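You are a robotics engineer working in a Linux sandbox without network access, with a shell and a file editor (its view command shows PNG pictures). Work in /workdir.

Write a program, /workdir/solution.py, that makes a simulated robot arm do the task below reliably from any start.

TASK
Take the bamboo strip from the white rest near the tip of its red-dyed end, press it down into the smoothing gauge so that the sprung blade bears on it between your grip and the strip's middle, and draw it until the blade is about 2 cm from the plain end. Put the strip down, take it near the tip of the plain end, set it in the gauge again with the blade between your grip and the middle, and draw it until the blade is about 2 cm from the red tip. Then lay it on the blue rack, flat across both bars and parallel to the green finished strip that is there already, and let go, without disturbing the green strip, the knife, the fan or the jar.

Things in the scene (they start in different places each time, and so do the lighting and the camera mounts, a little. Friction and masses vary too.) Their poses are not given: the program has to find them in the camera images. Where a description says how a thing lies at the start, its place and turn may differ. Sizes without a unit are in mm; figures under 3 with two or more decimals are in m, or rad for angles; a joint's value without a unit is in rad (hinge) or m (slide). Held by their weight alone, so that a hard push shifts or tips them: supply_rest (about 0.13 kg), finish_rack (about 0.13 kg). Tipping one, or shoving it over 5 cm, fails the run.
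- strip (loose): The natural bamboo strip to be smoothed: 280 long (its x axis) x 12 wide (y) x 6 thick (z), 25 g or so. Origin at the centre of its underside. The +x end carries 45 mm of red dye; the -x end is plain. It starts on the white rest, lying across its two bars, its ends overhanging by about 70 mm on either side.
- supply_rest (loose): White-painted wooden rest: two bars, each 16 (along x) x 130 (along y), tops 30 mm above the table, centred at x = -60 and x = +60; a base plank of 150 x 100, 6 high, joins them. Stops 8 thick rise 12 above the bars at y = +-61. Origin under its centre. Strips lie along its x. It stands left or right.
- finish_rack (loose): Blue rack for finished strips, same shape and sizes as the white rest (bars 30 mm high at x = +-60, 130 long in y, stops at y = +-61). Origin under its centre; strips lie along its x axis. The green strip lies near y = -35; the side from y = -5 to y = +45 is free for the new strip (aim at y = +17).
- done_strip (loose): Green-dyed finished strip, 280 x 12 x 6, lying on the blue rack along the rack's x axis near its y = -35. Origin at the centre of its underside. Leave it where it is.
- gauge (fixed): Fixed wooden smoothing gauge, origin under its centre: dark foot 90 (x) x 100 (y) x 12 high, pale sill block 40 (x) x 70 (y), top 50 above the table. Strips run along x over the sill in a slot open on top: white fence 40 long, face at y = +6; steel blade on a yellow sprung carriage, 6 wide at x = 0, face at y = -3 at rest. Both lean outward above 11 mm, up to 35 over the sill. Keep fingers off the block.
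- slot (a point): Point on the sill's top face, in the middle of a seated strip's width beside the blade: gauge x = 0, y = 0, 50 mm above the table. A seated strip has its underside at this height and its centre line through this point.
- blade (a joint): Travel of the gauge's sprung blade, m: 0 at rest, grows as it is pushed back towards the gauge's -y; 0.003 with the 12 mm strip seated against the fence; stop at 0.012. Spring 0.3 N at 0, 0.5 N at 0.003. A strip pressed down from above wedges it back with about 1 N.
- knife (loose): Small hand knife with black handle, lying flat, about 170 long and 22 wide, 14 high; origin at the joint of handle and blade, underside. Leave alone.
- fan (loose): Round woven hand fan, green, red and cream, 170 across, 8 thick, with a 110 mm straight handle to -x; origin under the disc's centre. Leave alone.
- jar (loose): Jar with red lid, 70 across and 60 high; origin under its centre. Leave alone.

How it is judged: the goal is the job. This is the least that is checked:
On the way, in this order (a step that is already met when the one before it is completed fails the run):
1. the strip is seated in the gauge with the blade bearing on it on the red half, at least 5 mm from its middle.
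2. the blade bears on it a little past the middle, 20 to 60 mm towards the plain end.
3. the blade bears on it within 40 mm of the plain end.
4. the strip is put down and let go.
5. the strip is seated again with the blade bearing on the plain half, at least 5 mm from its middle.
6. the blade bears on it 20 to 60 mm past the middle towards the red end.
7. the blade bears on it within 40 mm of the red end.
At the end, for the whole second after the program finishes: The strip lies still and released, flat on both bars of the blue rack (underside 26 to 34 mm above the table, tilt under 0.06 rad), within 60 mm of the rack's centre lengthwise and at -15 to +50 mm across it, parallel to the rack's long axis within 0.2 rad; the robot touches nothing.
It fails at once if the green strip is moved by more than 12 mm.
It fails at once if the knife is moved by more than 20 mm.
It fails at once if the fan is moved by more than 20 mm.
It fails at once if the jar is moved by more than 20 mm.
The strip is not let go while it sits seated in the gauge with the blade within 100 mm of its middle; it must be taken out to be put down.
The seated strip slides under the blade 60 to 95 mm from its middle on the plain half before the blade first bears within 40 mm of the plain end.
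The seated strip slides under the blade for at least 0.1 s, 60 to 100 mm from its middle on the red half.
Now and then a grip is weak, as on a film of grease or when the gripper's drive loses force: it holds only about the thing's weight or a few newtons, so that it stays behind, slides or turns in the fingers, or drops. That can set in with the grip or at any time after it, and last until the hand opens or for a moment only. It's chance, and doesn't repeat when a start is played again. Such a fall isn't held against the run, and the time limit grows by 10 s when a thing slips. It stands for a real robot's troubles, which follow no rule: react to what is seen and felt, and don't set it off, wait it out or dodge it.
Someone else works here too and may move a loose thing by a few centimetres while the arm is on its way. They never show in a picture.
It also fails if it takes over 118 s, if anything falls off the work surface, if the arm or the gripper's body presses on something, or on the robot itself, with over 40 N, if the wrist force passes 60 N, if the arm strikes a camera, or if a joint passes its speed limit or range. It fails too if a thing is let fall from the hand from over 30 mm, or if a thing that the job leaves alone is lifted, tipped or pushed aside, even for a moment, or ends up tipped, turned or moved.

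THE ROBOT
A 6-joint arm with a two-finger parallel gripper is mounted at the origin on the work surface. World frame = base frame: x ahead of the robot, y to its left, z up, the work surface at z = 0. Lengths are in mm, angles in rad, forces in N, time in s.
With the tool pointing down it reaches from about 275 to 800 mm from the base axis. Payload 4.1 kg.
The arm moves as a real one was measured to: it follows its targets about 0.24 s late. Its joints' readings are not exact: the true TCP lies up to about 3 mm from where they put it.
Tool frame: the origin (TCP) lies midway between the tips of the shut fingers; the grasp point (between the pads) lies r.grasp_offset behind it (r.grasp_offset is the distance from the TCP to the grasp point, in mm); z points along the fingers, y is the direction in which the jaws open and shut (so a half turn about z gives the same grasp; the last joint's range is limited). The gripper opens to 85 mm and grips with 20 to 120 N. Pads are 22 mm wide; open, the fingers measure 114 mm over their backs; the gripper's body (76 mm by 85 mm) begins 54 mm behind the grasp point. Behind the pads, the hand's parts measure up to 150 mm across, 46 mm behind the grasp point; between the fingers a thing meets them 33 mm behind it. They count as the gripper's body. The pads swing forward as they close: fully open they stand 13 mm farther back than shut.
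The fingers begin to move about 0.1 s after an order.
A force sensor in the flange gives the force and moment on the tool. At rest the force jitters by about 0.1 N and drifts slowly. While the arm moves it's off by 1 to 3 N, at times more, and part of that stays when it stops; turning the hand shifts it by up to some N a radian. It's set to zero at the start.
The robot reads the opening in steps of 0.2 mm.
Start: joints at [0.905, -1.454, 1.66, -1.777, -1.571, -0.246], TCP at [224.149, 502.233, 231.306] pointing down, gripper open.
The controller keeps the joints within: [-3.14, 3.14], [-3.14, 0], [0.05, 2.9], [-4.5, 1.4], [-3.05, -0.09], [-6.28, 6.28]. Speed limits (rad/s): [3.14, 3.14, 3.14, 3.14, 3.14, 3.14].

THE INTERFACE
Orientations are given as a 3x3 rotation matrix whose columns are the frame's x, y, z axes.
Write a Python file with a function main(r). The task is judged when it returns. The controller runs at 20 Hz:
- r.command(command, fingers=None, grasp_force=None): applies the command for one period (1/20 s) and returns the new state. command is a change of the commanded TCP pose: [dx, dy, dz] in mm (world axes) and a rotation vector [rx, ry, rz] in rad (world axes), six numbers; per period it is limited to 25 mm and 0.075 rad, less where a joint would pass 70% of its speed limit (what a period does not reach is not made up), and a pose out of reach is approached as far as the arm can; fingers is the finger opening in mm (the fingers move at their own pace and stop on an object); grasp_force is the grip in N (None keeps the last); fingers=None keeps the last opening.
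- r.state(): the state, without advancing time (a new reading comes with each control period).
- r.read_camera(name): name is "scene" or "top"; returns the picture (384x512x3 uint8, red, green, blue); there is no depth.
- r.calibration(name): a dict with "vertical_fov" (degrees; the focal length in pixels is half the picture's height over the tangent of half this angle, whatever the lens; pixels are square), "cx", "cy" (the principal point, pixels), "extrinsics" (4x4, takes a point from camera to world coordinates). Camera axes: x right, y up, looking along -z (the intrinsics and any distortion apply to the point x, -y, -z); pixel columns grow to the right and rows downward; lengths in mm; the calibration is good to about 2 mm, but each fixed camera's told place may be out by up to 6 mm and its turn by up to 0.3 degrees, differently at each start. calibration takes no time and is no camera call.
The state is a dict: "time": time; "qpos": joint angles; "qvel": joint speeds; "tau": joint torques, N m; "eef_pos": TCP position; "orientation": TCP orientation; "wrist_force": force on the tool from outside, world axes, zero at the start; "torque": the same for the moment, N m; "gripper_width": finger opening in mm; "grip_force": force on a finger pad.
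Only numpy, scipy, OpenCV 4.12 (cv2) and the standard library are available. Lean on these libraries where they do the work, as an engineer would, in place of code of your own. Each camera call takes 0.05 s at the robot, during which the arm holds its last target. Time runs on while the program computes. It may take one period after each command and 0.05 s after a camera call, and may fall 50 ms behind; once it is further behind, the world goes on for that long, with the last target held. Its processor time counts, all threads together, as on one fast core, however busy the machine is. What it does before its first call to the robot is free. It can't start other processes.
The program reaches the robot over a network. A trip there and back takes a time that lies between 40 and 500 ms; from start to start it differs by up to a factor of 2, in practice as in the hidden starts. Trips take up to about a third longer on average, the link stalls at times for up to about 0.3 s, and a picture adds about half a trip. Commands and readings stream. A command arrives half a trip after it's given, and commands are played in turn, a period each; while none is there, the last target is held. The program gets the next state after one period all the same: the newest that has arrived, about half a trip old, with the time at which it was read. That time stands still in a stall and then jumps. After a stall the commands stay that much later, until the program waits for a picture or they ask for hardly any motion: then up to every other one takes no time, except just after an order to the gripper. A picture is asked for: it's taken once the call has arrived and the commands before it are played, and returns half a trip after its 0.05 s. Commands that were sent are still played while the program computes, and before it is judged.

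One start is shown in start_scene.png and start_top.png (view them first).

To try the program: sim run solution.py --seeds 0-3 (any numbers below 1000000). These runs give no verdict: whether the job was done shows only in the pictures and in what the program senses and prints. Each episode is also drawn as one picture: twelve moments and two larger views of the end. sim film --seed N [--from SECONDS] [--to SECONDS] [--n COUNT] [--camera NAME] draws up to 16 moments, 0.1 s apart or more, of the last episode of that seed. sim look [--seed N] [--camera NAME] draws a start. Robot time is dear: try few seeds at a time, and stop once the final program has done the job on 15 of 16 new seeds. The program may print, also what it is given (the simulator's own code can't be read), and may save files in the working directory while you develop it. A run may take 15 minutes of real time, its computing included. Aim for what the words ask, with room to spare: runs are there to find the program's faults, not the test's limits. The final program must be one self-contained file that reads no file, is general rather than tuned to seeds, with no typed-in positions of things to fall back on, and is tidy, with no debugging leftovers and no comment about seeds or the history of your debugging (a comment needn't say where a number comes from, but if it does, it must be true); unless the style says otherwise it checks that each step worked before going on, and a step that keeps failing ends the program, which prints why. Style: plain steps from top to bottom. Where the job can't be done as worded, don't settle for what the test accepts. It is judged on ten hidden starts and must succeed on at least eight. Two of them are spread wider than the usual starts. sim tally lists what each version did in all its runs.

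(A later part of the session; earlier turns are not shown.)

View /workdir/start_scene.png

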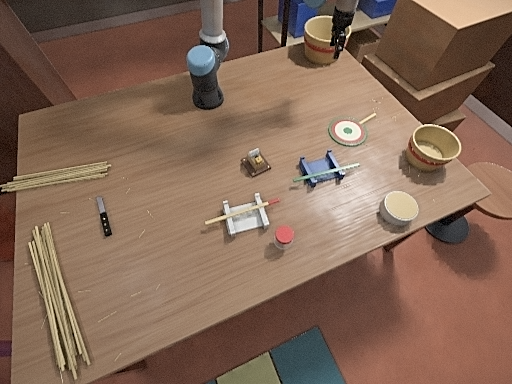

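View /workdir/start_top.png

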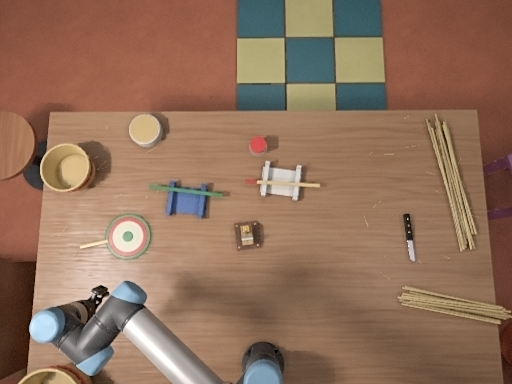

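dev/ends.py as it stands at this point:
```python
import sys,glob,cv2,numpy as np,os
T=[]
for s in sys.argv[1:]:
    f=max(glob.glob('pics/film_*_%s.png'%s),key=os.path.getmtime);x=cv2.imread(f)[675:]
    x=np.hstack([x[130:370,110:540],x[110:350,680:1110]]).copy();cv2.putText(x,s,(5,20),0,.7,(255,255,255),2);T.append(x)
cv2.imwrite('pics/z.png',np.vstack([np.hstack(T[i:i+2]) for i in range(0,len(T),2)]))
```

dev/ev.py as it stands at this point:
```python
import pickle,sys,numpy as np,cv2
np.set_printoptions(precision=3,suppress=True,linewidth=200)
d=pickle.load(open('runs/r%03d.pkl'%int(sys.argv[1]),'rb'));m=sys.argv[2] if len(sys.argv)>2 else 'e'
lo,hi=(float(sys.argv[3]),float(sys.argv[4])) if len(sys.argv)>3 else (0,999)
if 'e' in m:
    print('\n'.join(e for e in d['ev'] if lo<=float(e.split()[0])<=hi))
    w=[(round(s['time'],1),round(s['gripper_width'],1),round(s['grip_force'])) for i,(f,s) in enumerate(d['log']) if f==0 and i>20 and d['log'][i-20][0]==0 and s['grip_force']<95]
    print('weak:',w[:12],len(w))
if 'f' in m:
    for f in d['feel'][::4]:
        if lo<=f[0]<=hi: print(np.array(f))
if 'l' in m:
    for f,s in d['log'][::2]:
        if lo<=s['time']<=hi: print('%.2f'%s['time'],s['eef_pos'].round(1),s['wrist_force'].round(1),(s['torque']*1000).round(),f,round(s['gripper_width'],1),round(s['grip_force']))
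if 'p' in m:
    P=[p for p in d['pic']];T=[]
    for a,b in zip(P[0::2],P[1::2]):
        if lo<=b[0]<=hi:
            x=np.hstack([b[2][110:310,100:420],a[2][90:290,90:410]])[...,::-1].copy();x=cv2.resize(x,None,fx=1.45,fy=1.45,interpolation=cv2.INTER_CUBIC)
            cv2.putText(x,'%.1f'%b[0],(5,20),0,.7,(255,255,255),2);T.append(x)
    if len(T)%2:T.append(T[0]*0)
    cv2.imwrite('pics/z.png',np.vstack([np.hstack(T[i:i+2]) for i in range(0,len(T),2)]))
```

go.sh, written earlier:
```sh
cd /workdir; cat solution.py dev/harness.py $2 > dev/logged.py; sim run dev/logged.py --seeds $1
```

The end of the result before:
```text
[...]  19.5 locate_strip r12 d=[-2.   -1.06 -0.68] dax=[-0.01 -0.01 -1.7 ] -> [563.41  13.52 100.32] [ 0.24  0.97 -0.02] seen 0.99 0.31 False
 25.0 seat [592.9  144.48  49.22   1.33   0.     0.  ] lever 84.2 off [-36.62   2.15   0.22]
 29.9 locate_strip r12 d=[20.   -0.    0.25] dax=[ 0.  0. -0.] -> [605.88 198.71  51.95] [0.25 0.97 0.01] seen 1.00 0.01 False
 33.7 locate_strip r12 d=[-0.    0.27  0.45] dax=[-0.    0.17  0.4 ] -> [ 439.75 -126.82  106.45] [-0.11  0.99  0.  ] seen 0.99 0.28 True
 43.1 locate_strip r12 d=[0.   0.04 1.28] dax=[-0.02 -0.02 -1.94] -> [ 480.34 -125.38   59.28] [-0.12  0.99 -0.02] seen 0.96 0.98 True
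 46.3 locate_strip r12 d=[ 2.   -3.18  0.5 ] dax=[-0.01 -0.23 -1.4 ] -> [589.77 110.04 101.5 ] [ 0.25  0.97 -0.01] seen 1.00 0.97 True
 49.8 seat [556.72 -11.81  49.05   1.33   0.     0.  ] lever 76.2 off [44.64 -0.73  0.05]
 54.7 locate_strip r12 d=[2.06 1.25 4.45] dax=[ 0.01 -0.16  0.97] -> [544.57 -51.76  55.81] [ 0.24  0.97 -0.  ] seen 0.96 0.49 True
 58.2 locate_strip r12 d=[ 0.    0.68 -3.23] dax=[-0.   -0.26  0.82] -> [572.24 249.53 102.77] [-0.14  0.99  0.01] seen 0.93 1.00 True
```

```bash
cd /workdir && awk 'length>120' solution.py; python3 - <<'E'
import ast,re
s=open('/workdir/solution.py').read();t=ast.parse(s)
names={n.name for n in ast.walk(t) if isinstance(n,(ast.FunctionDef,ast.ClassDef))}|{x.id for n in t.body if isinstance(n,ast.Assign) for x in ast.walk(n.targets[0]) if isinstance(x,ast.Name)}
print('unused:',[n for n in names if len(re.findall(r'\b'+n+r'\b',s))<2])
E
sim run solution.py --seeds 300-303 | grep -v drawn
```

```text
unused: ['main']
seed 300: ran (58.41 s, 3.01 s of it while the program computed)
  peaks (forces smoothed over 0.04 s; joint_speed as a share of its limit): {'wrist_N': 5.0, 'joint_speed': 0.4}
  printed:
      0.8 s: find the strip
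      0.8 s: smooth it, held by the red end
      blade 22 mm from the tip; fence felt over 100% of the draw, sill 100%
     22.2 s: put it down
     29.3 s: smooth it, held by the plain end
      blade 22 mm from the tip; fence felt over 100% of the draw, sill 100%
     48.9 s: lay it on the rack
      on the rack at x = -2, y = 18, skew 0.01
     56.7 s: done
seed 301: ran (58.65 s, 3.75 s of it while the program computed)
  peaks (forces smoothed over 0.04 s; joint_speed as a share of its limit): {'wrist_N': 5.23, 'joint_speed': 0.39}
  printed:
      0.8 s: find the strip
      0.8 s: smooth it, held by the red end
      blade 22 mm from the tip; fence felt over 100% of the draw, sill 100%
     23.0 s: put it down
     29.3 s: smooth it, held by the plain end
      blade 22 mm from the tip; fence felt over 100% of the draw, sill 100%
     48.3 s: lay it on the rack
      on the rack at x = 0, y = 18, skew 0.00
     57.0 s: done
seed 302: ran (60.87 s, 2.52 s of it while the program computed)
  peaks (forces smoothed over 0.04 s; joint_speed as a share of its limit): {'wrist_N': 4.96, 'joint_speed': 0.32}
  printed:
      1.3 s: find the strip
      1.3 s: smooth it, held by the red end
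      blade 22 mm from the tip; fence felt over 100% of the draw, sill 100%
     23.7 s: put it down
     30.3 s: smooth it, held by the plain end
      blade 21 mm from the tip; fence felt over 100% of the draw, sill 100%
     51.2 s: lay it on the rack
      on the rack at x = -0, y = 19, skew 0.01
     59.3 s: done
seed 303: ran (61.33 s, 3.37 s of it while the program computed)
  peaks (forces smoothed over 0.04 s; joint_speed as a share of its limit): {'wrist_N': 4.92, 'joint_speed': 0.53}
  printed:
      1.0 s: find the strip
      1.0 s: smooth it, held by the red end
      blade 21 mm from the tip; fence felt over 100% of the draw, sill 100%
     24.1 s: put it down
     30.4 s: smooth it, held by the plain end
      blade 22 mm from the tip; fence felt over 100% of the draw, sill 100%
     50.3 s: lay it on the rack
      on the rack at x = -2, y = 18, skew 0.01
     59.7 s: done
4 run
```

```bash
cd /workdir && sim run solution.py --seeds 304-307 | grep -v drawn; python3 dev/ends.py 300 301 302 303 304 305 306 307; sim tally | tail -1
```

View /workdir/pics/z.png

```text
seed 304: ran (72.56 s, 3.32 s of it while the program computed)
  peaks (forces smoothed over 0.04 s; joint_speed as a share of its limit): {'wrist_N': 4.68, 'joint_speed': 0.31}
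  printed:
      0.8 s: find the strip
      0.8 s: smooth it, held by the red end
      failed: the strip has slipped in the fingers
     11.0 s: smooth it, held by the red end
      blade 21 mm from the tip; fence felt over 100% of the draw, sill 100%
     31.3 s: put it down
     37.2 s: smooth it, held by the plain end
      failed: the grip gave way
     44.5 s: smooth it, held by the plain end
      blade 21 mm from the tip; fence felt over 100% of the draw, sill 100%
     64.1 s: lay it on the rack
      on the rack at x = 0, y = 19, skew 0.01
     71.0 s: done
seed 305: ran (62.35 s, 2.5 s of it while the program computed)
  peaks (forces smoothed over 0.04 s; joint_speed as a share of its limit): {'wrist_N': 4.62, 'joint_speed': 0.37}
  printed:
      0.9 s: find the strip
      0.9 s: smooth it, held by the red end
      blade 21 mm from the tip; fence felt over 100% of the draw, sill 100%
     24.1 s: put it down
     30.8 s: smooth it, held by the plain end
      blade 22 mm from the tip; fence felt over 99% of the draw, sill 100%
     51.6 s: lay it on the rack
      on the rack at x = 0, y = 19, skew -0.00
     60.8 s: done
seed 306: ran (73.74 s, 3.78 s of it while the program computed)
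  peaks (forces smoothed over 0.04 s; joint_speed as a share of its limit): {'wrist_N': 4.86, 'joint_speed': 0.58}
  printed:
      0.9 s: find the strip
      0.9 s: smooth it, held by the red end
      failed: the grip gave way
     11.0 s: smooth it, held by the red end
      blade 21 mm from the tip; fence felt over 100% of the draw, sill 100%
     37.5 s: put it down
     44.7 s: smooth it, held by the plain end
      blade 22 mm from the tip; fence felt over 100% of the draw, sill 100%
     64.5 s: lay it on the rack
      on the rack at x = 0, y = 18, skew -0.00
     72.2 s: done
seed 307: ran (71.93 s, 3.11 s of it while the program computed)
  peaks (forces smoothed over 0.04 s; joint_speed as a share of its limit): {'wrist_N': 5.01, 'joint_speed': 0.5}
  printed:
      1.1 s: find the strip
      1.1 s: smooth it, held by the red end
      failed: the grip gave way
     10.7 s: smooth it, held by the red end
      blade 20 mm from the tip; fence felt over 100% of the draw, sill 100%
     33.0 s: put it down
     40.3 s: smooth it, held by the plain end
      blade 21 mm from the tip; fence felt over 100% of the draw, sill 100%
     61.5 s: lay it on the rack
      on the rack at x = -0, y = 18, skew -0.00
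     70.3 s: done
4 run
version 17, solution.py as it stands: 8 runs, on seeds 300-307; peak wrist force 5 N, highest fall 4 mm, largest shift of a thing to be left alone 10 mm
```

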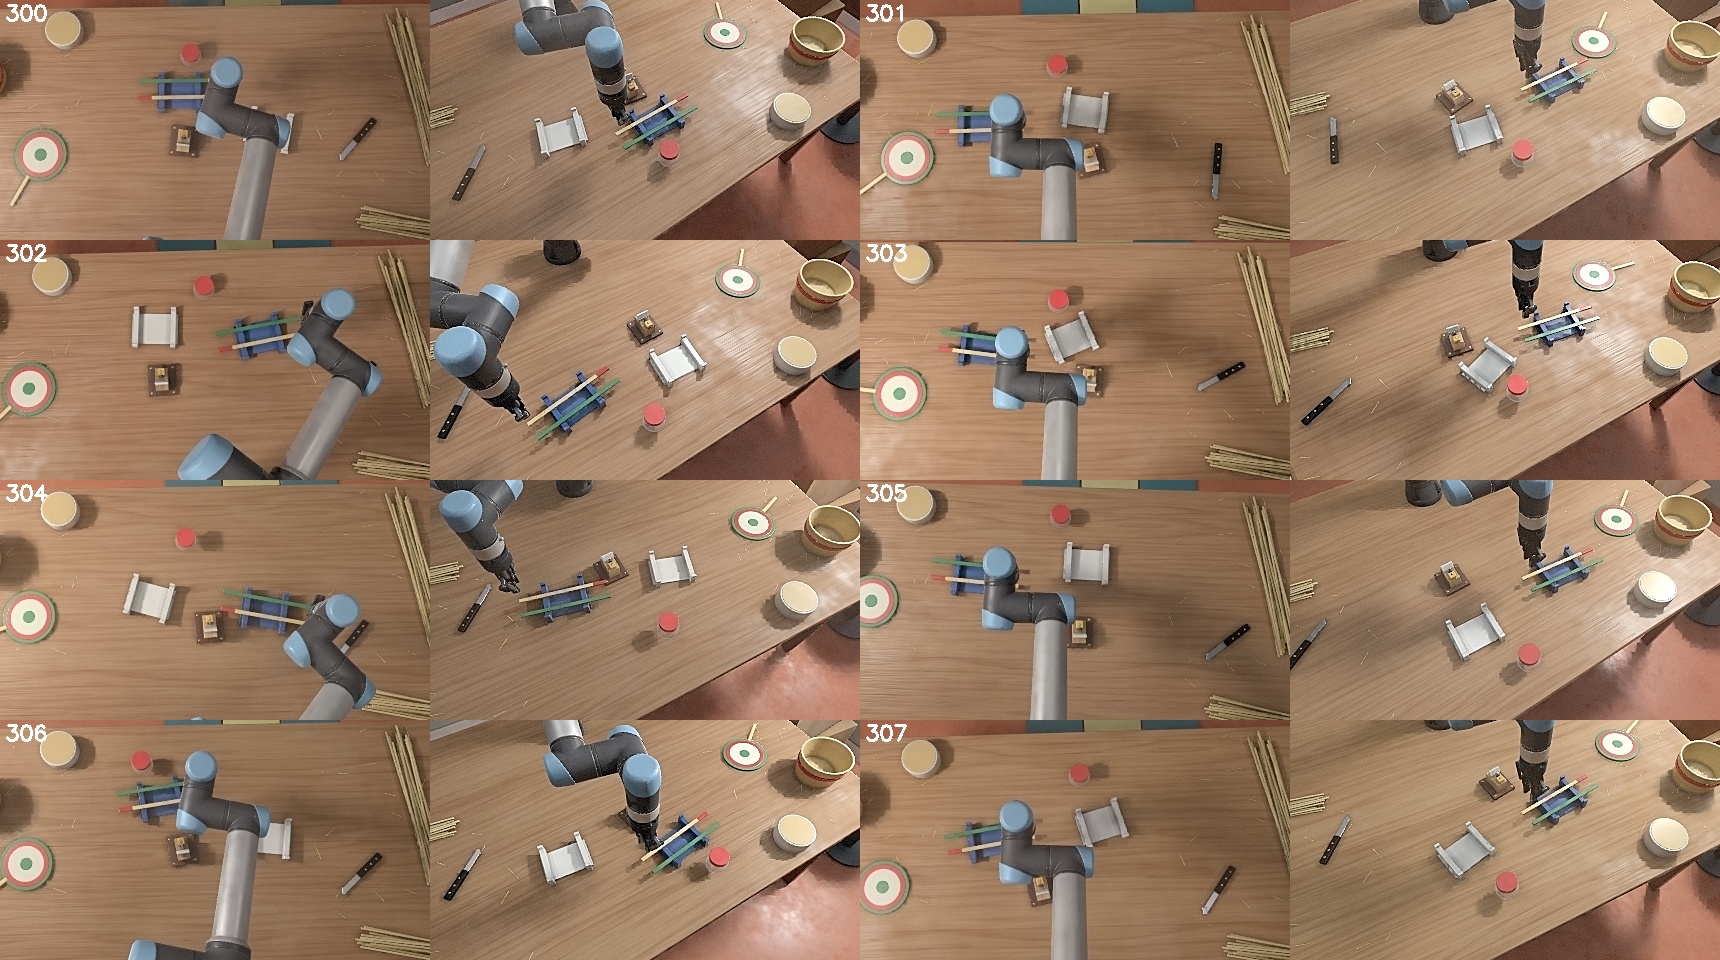

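```bash
cd /workdir && cat > dev/shift.py <<'E'
import sys,subprocess,cv2,numpy as np
T=[]
for s in sys.argv[1:]:
    f=subprocess.run(['sim','film','--seed',s,'--n','4','--camera','scene'],capture_output=True,text=True).stdout.split()[-1];x=cv2.imread(f).astype(np.float32)
    a,b=(cv2.GaussianBlur(t,(0,0),.7) for t in(x[:450,:600],x[450:900,600:]))
    y=(128+1.5*(b-a)).clip(0,255).astype(np.uint8)[110:330,80:470].copy();cv2.putText(y,s,(5,20),0,.7,(0,0,0),2);T.append(cv2.resize(y,None,fx=1.2,fy=1.2))
cv2.imwrite('pics/z.png',np.vstack([np.hstack(T[i:i+4]) for i in range(0,len(T),4)]))
E
python3 dev/shift.py 300 301 302 303 304 305 306 307
```

View /workdir/pics/z.png

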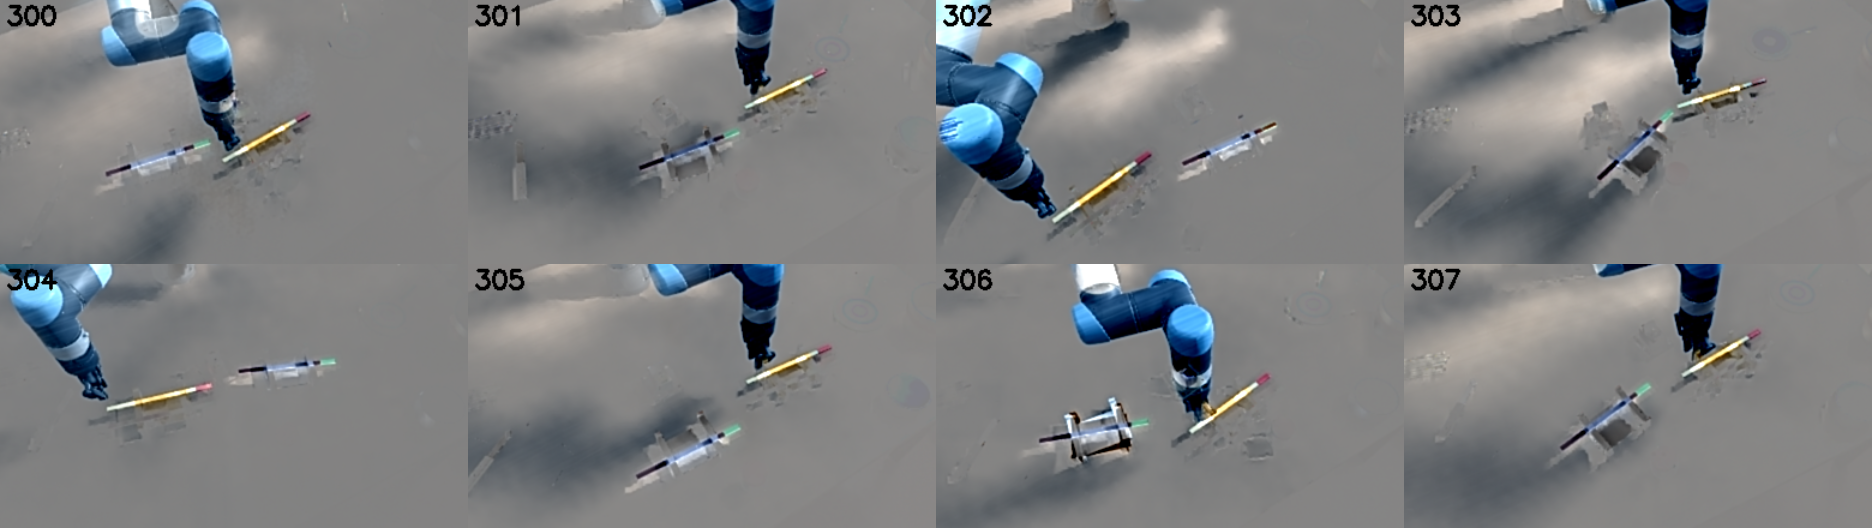

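```bash
cd /workdir && a=$(sim film --seed 306 --from 9.5 --to 13.2 --n 4 --camera scene | awk '{print $2}'); b=$(sim film --seed 306 --from 14 --to 17 --n 4 --camera scene| awk '{print $2}'); c=$(sim film --seed 306 --from 18 --to 24 --n 4 --camera scene| awk '{print $2}'); python3 - $a $b $c <<'E'
import sys,cv2,numpy as np
R=[]
for f in sys.argv[1:]:
    x=cv2.imread(f);R.append(np.hstack([cv2.resize(x[r*450+150:r*450+300,c*600+160:c*600+360],None,fx=2.2,fy=2.2,interpolation=cv2.INTER_CUBIC) for r in(0,1) for c in(0,1)]))
cv2.imwrite('pics/y.png',np.vstack(R))
E
```

View /workdir/pics/y.png

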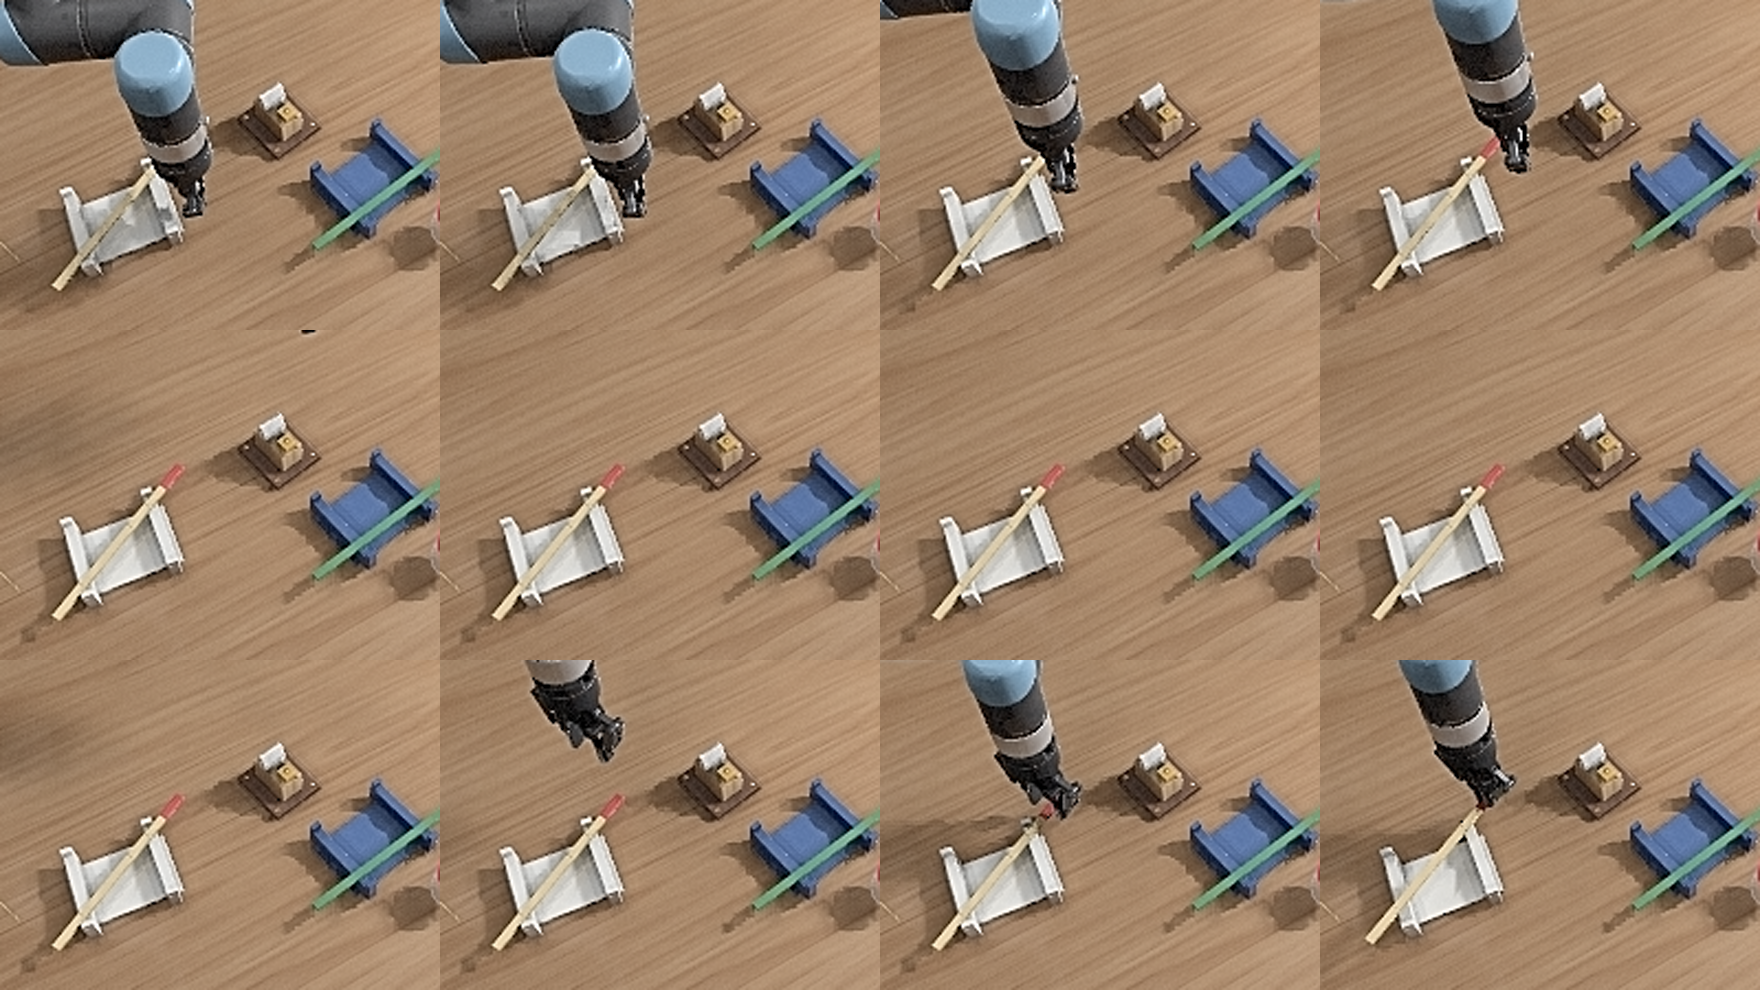

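```bash
cd /workdir && a=$(sim film --seed 306 --from 0 --to 4.5 --n 4 --camera scene | awk '{print $2}'); b=$(sim film --seed 306 --from 5.2 --to 7.3 --n 4 --camera scene| awk '{print $2}'); c=$(sim film --seed 306 --from 7.7 --to 8.9 --n 4 --camera scene| awk '{print $2}'); python3 - $a $b $c <<'E'
import sys,cv2,numpy as np
R=[]
for f in sys.argv[1:]:
    x=cv2.imread(f);R.append(np.hstack([cv2.resize(x[r*450+150:r*450+300,c*600+160:c*600+360],None,fx=2.2,fy=2.2,interpolation=cv2.INTER_CUBIC) for r in(0,1) for c in(0,1)]))
cv2.imwrite('pics/y.png',np.vstack(R))
E
```

View /workdir/pics/y.png

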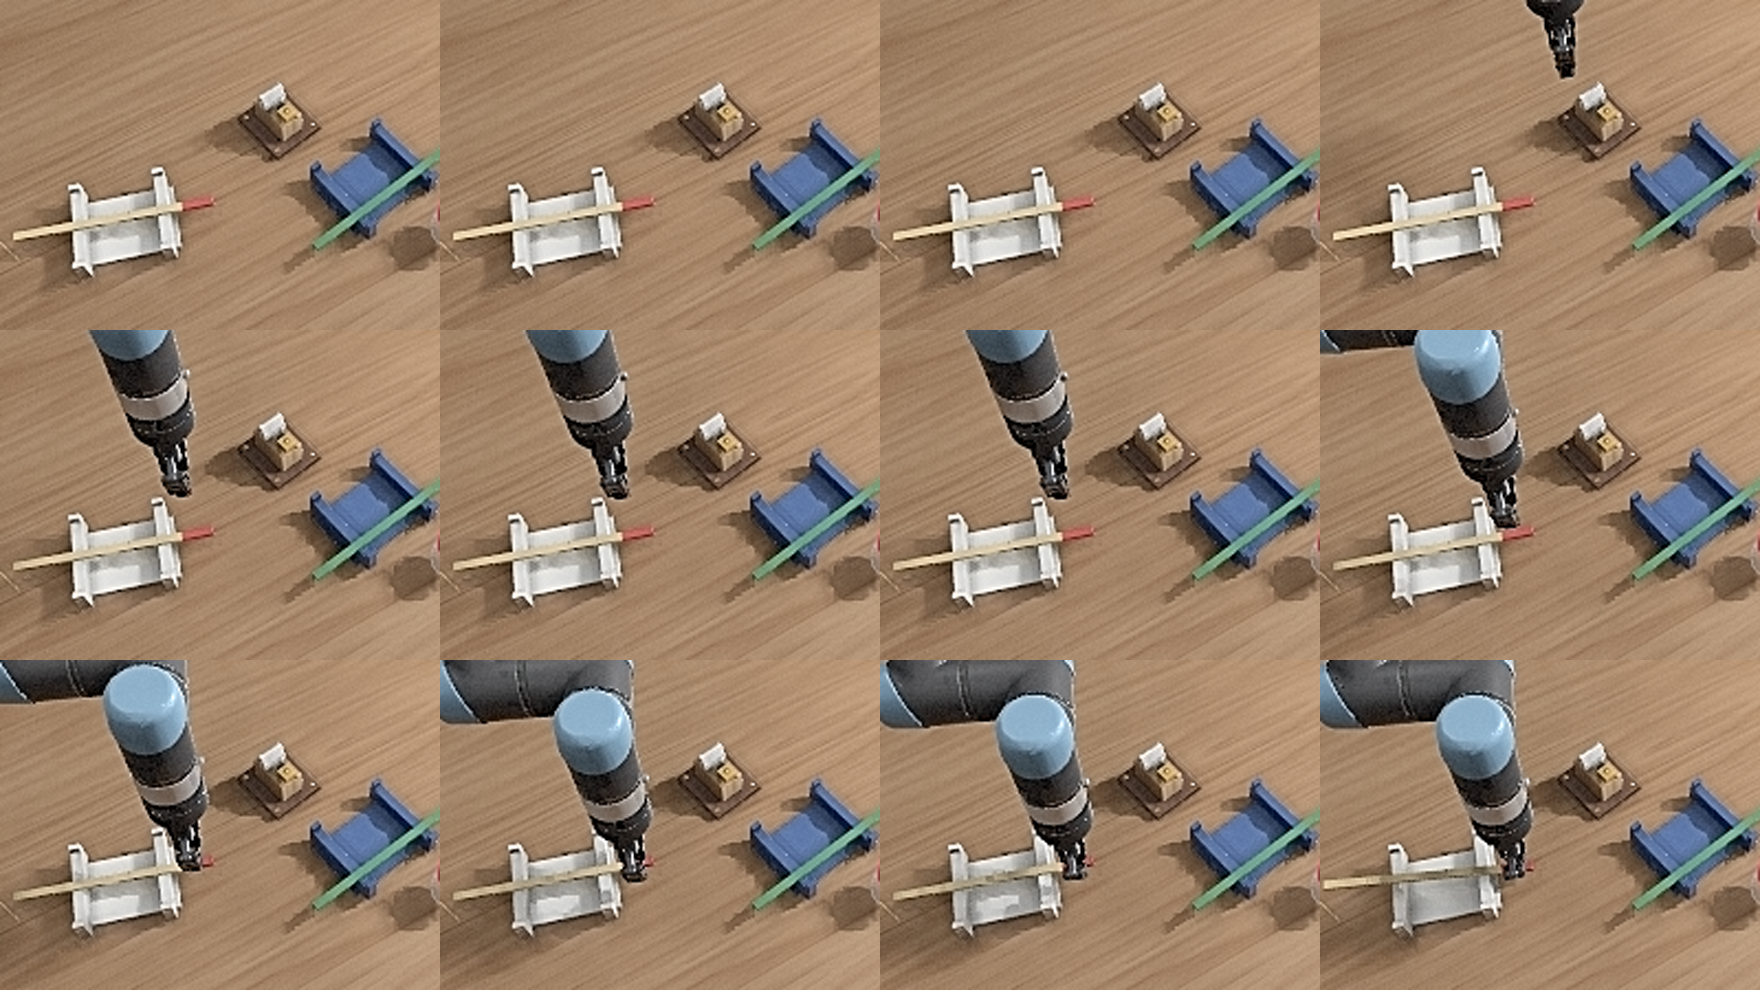

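```bash
cd /workdir && cat > dev/short.py <<'E'
TRIES=1
def Pass(*a): raise GiveUp('enough')
E
sh dev/go.sh 306 dev/short.py | tail -8; python3 dev/ev.py 27 e | cut -c1-220; python3 dev/ev.py 27 l 7 11; sim film --seed 306 --from 8.2 --to 9.7 --n 16 --camera scene
```

```text
  peaks (forces smoothed over 0.04 s; joint_speed as a share of its limit): {'wrist_N': 2.6, 'joint_speed': 0.36}
  printed:
      0.9 s: find the strip
      0.9 s: smooth it, held by the red end
    Stopped: enough
    log 27
seed 306 drawn, picture: /workdir/pics/film_72_306.png
1 run
  0.9 survey {'jar': array([812., 180.,   0.]), 'gauge': array([526.27,  53.34,   1.77]), 'rack': array([690.45, 121.03,   1.72]), 'rest': array([ 568.86, -224.79,    1.26])}
  0.9 >>   0.9 s: find the strip
  0.9 locate_strip r20 d=[-6.    0.79 10.97] dax=[-0.01  0.98  0.28] -> [ 566.14 -231.66   35.97] [0.32 0.95 0.  ] seen 0.96 1.00 True
  0.9 >>   0.9 s: smooth it, held by the red end
  0.9 plan_grasp (np.float64(15.0), array([ 605.14, -118.17,   29.  ,    1.24,   -0.  ,    0.  ]), 44)
  0.9 plan_grasp (np.float64(15.0), array([ 605.14, -118.17,   29.  ,    1.24,   -0.  ,    0.  ]), 44)
  5.9 locate_strip r56 d=[0.   0.27 2.15] dax=[-0.01  0.51 -1.25] -> [ 565.88 -231.57   35.15] [ 0.32  0.95 -0.01] seen 0.96 1.00 True
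  5.9 plan_grasp (np.float64(15.0), array([ 604.3 , -117.89,   29.  ,    1.24,    0.  ,    0.  ]), 44)
 10.5 locate_strip r12 d=[-0.   -1.21  0.05] dax=[-0.01 -0.27 -1.66] -> [ 567.03 -231.96   58.05] [ 0.32  0.95 -0.02] seen 1.00 0.18 True
 10.5 measure_held True grip 120.0 held [-120.01    0.32    4.  ] [100.    -0.27   0.  ] shift [-1.38 -5.25  0.  ]
 11.1 pick_up done [ 605.76 -118.38  102.      1.24    0.      0.  ]
 11.1 >> Stopped: enough
weak: [] 0
7.10 [ 594.6 -121.8  103.5] [-0.3 -0.7 -0.8] [-25. -49.  16.] 44 44.0 0
7.17 [ 598.4 -122.6  100.8] [-1.2 -1.3  0.3] [ -8. -33.  30.] 44 44.0 0
7.30 [ 602.1 -123.2   96.2] [ 0.   0.4 -0.5] [ -7. -40. -10.] 44 44.0 0
7.38 [ 603.2 -123.4   92.3] [-0.6  0.7 -0.4] [ -6. -20.   8.] 44 44.0 0
7.45 [ 603.7 -123.5   87.1] [-0.9  0.2  0.6] [-6. -2. 20.] 44 44.0 0
7.60 [ 604.4 -123.7   73.7] [-0.7  0.6 -0.3] [-1. -9. -4.] 44 44.0 0
7.69 [ 604.5 -123.7   64.2] [-0.9 -0.   0.1] [ 0. -7.  9.] 44 44.0 0
7.80 [ 604.5 -123.7   53.2] [-1.3 -0.1 -0.1] [ -7. -14.   6.] 44 44.0 0
7.89 [ 604.5 -123.7   45.2] [-0.7  0.5  0.4] [ 4. -1. -3.] 0 44.0 0
7.97 [ 604.4 -123.7   40.1] [-0.7  0.6 -0.9] [ -9. -10.   6.] 0 44.0 0
8.08 [ 604.4 -123.7   35.2] [-0.6 -0.4 -1. ] [ -1. -15.   4.] 0 44.0 0
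8.17 [ 604.4 -123.6   33. ] [-0.  -0.4  0. ] [-10. -17.   7.] 0 44.0 0
8.29 [ 604.3 -123.6   30.8] [-0.5 -0.3  0.5] [-3. -7. 13.] 0 43.5 0
8.39 [ 604.4 -123.6   29.8] [-0.8  0.  -0.3] [-1. -2. 15.] 0 29.4 0
8.49 [ 604.4 -123.6   29.4] [-0.9 -0.3 -0.1] [ 9. 14. 15.] 0 14.4 0
8.58 [ 604.4 -123.7   29.3] [-1.6  0.5  2.3] [  8. 133.  -3.] 0 7.8 108
8.68 [ 604.5 -123.7   29.2] [-1.4  0.6  2.9] [ 11. 144.  -9.] 0 7.8 108
8.78 [ 604.5 -123.7   29.2] [-1.3  0.6  2.9] [ 15. 149. -10.] 0 7.8 108
8.87 [ 604.5 -123.7   29.2] [-1.7  0.5  3.2] [ 14. 159. -12.] 0 7.8 108
8.97 [ 604.5 -123.7   29.2] [-1.3  0.4  3. ] [  4. 157.  -9.] 0 7.8 108
9.07 [ 604.5 -123.7   29.2] [-1.6  0.4  3.2] [ 10. 166. -12.] 0 7.8 108
9.19 [ 604.4 -123.7   29.4] [-0.7 -0.   1.5] [-53.   2.  13.] 0 7.8 108
9.29 [ 604.3 -123.6   31. ] [-1.3 -1.  -0.9] [ 16. -18.  32.] 0 7.8 108
9.38 [ 604.3 -123.6   34.6] [-0.8  0.1 -1. ] [ 16. -23.  13.] 0 7.8 108
9.50 [ 604.4 -123.6   41.1] [-0.6 -0.3 -0.6] [ 14. -27.  16.] 0 7.8 108
9.60 [ 604.4 -123.7   46.6] [-0.5 -1.2 -0.2] [  9. -15.  28.] 0 7.8 108
9.68 [ 604.5 -123.7   49.9] [-0.3  0.1 -0.4] [ 13. -26.  10.] 0 7.8 108
10.68 [ 604.4 -123.6   54. ] [-0.2 -0.4 -1.1] [  4. -31.   7.] 0 7.8 108
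10.76 [ 604.4 -123.6   54. ] [-0.  -0.5 -1.2] [  8. -30.   6.] 0 7.8 108
10.88 [ 604.4 -123.6   54. ] [ 0.2 -0.4 -0.8] [  8. -37.   8.] 0 7.8 108
10.97 [ 604.3 -123.6   54.3] [ 0.2 -0.3 -1.4] [  8. -38.   8.] 0 7.8 108
picture: /workdir/pics/part_21_306.png
```

```bash
cd /workdir && sim run solution.py --seeds 308-311 | grep -v drawn; sim tally | tail -2
```

```text
seed 308: ran (59.33 s, 2.73 s of it while the program computed)
  peaks (forces smoothed over 0.04 s; joint_speed as a share of its limit): {'wrist_N': 5.28, 'joint_speed': 0.3}
  printed:
      0.9 s: find the strip
      0.9 s: smooth it, held by the red end
      blade 21 mm from the tip; fence felt over 100% of the draw, sill 100%
     23.8 s: put it down
     30.2 s: smooth it, held by the plain end
      blade 22 mm from the tip; fence felt over 100% of the draw, sill 100%
     50.1 s: lay it on the rack
      on the rack at x = -0, y = 19, skew 0.01
     57.7 s: done
seed 309: ran (86.91 s, 4.79 s of it while the program computed)
  peaks (forces smoothed over 0.04 s; joint_speed as a share of its limit): {'wrist_N': 11.01, 'joint_speed': 0.37}
  printed:
      0.8 s: find the strip
      0.8 s: smooth it, held by the red end
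      blade 22 mm from the tip; fence felt over 100% of the draw, sill 100%
     22.9 s: put it down
     28.7 s: smooth it, held by the plain end
      failed: the strip has slipped in the fingers
     37.5 s: smooth it, held by the plain end
      failed: the strip meets the gauge too high
     50.7 s: smooth it, held by the plain end
      blade 22 mm from the tip; fence felt over 100% of the draw, sill 100%
     77.8 s: lay it on the rack
      on the rack at x = 0, y = 18, skew 0.00
     85.2 s: done
seed 310: ran (55.67 s, 3.09 s of it while the program computed)
  peaks (forces smoothed over 0.04 s; joint_speed as a share of its limit): {'wrist_N': 4.8, 'joint_speed': 0.35}
  printed:
      0.8 s: find the strip
      0.8 s: smooth it, held by the red end
      blade 22 mm from the tip; fence felt over 100% of the draw, sill 100%
     21.5 s: put it down
     27.9 s: smooth it, held by the plain end
      blade 22 mm from the tip; fence felt over 100% of the draw, sill 100%
     47.0 s: lay it on the rack
      on the rack at x = -0, y = 18, skew 0.01
     54.1 s: done
seed 311: ran (59.48 s, 2.23 s of it while the program computed)
  peaks (forces smoothed over 0.04 s; joint_speed as a share of its limit): {'wrist_N': 5.41, 'joint_speed': 0.28}
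  printed:
      0.9 s: find the strip
      0.9 s: smooth it, held by the red end
      blade 21 mm from the tip; fence felt over 100% of the draw, sill 100%
     23.5 s: put it down
     30.2 s: smooth it, held by the plain end
      blade 21 mm from the tip; fence felt over 100% of the draw, sill 100%
     50.4 s: lay it on the rack
      on the rack at x = 0, y = 19, skew 0.01
     57.9 s: done
4 run
version 17, solution.py as it stands: 12 runs, on seeds 300-311; peak wrist force 11 N, highest fall 4 mm, largest shift of a thing to be left alone 10 mm
version 18, dev/logged.py: 1 runs, on seeds 306; peak wrist force 3 N, highest fall 0 mm, largest shift of a thing to be left alone 0 mm
```

```bash
cd /workdir && sim run solution.py --seeds 312-315 | grep -v drawn; python3 dev/ends.py 308 309 310 311 312 313 314 315; cp pics/z.png pics/y.png; python3 dev/shift.py 308 309 310 311 312 313 314 315; sim tally | tail -2
```

View /workdir/pics/y.png

View /workdir/pics/z.png

```text
seed 312: ran (59.88 s, 2.76 s of it while the program computed)
  peaks (forces smoothed over 0.04 s; joint_speed as a share of its limit): {'wrist_N': 5.07, 'joint_speed': 0.45}
  printed:
      0.9 s: find the strip
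      0.9 s: smooth it, held by the red end
      blade 22 mm from the tip; fence felt over 94% of the draw, sill 100%
     22.1 s: put it down
     28.9 s: smooth it, held by the plain end
      blade 21 mm from the tip; fence felt over 100% of the draw, sill 100%
     49.6 s: lay it on the rack
      on the rack at x = -0, y = 18, skew -0.00
     58.3 s: done
seed 313: ran (70.4 s, 2.82 s of it while the program computed)
  peaks (forces smoothed over 0.04 s; joint_speed as a share of its limit): {'wrist_N': 4.98, 'joint_speed': 0.48}
  printed:
      1.0 s: find the strip
      1.0 s: smooth it, held by the red end
      blade 21 mm from the tip; fence felt over 100% of the draw, sill 100%
     23.8 s: put it down
     31.2 s: smooth it, held by the plain end
      failed: the grip gave way
     38.8 s: smooth it, held by the plain end
      blade 21 mm from the tip; fence felt over 100% of the draw, sill 100%
     61.0 s: lay it on the rack
      on the rack at x = -0, y = 18, skew 0.00
     68.8 s: done
seed 314: ran (55.22 s, 2.58 s of it while the program computed)
  peaks (forces smoothed over 0.04 s; joint_speed as a share of its limit): {'wrist_N': 4.64, 'joint_speed': 0.31}
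  printed:
      0.8 s: find the strip
      0.8 s: smooth it, held by the red end
      blade 20 mm from the tip; fence felt over 100% of the draw, sill 100%
     22.0 s: put it down
     27.8 s: smooth it, held by the plain end
      blade 22 mm from the tip; fence felt over 100% of the draw, sill 100%
     46.3 s: lay it on the rack
      on the rack at x = 0, y = 18, skew 0.00
     53.6 s: done
seed 315: ran (61.88 s, 2.58 s of it while the program computed)
  peaks (forces smoothed over 0.04 s; joint_speed as a share of its limit): {'wrist_N': 4.87, 'joint_speed': 0.51}
  printed:
      1.1 s: find the strip
      1.1 s: smooth it, held by the red end
      blade 21 mm from the tip; fence felt over 100% of the draw, sill 100%
     23.6 s: put it down
     30.2 s: smooth it, held by the plain end
      blade 22 mm from the tip; fence felt over 100% of the draw, sill 100%
     51.4 s: lay it on the rack
      on the rack at x = -0, y = 18, skew -0.00
     60.2 s: done
4 run
version 17, solution.py as it stands: 16 runs, on seeds 300-315; peak wrist force 11 N, highest fall 4 mm, largest shift of a thing to be left alone 10 mm
version 18, dev/logged.py: 1 runs, on seeds 306; peak wrist force 3 N, highest fall 0 mm, largest shift of a thing to be left alone 0 mm
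```

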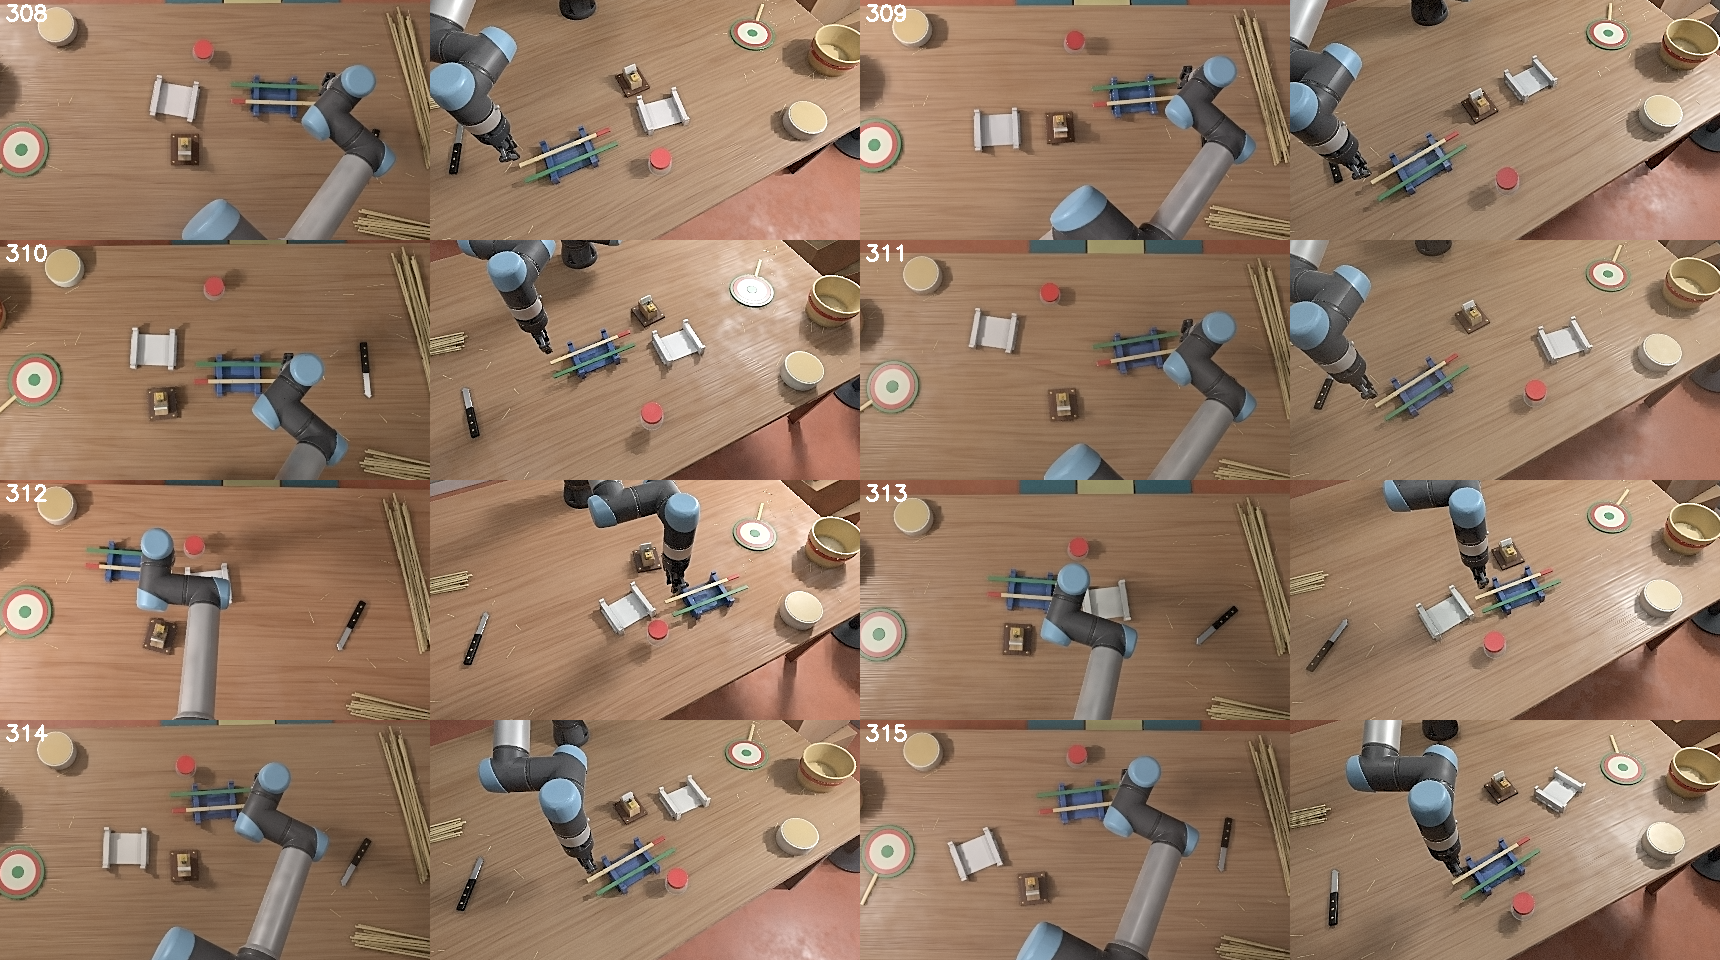

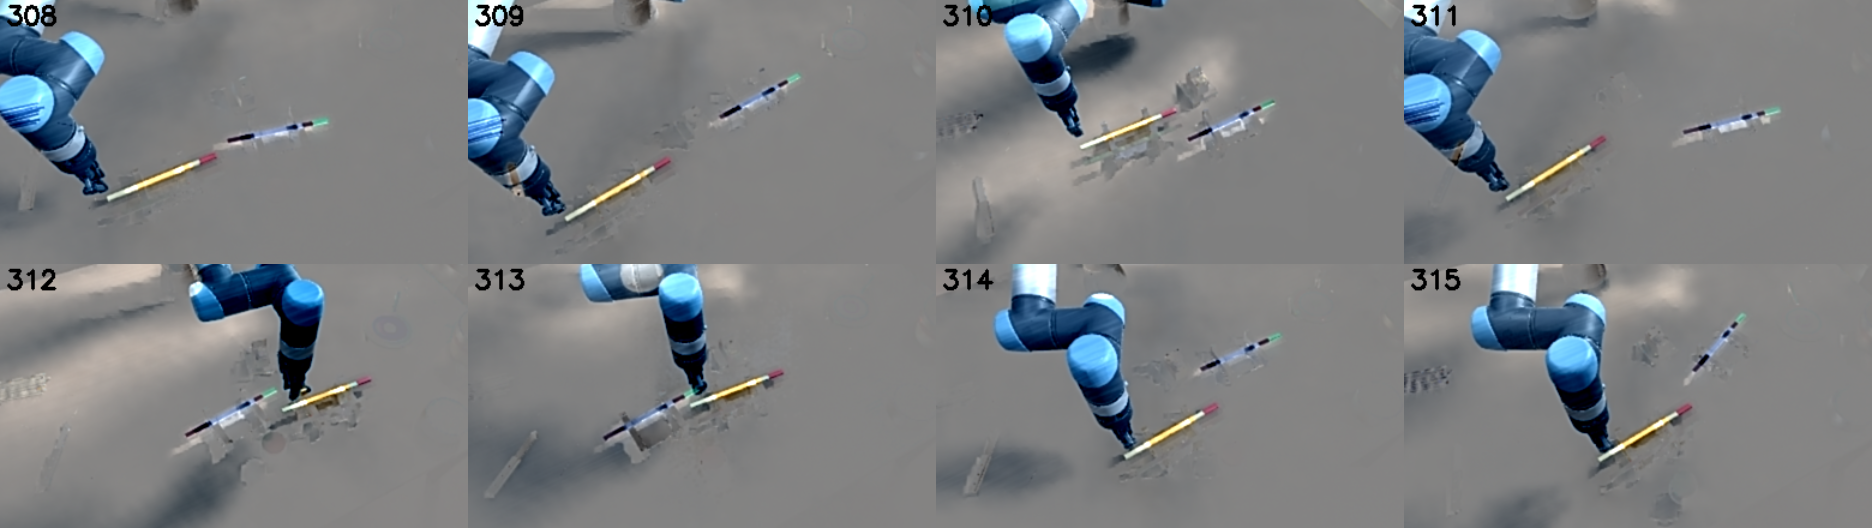

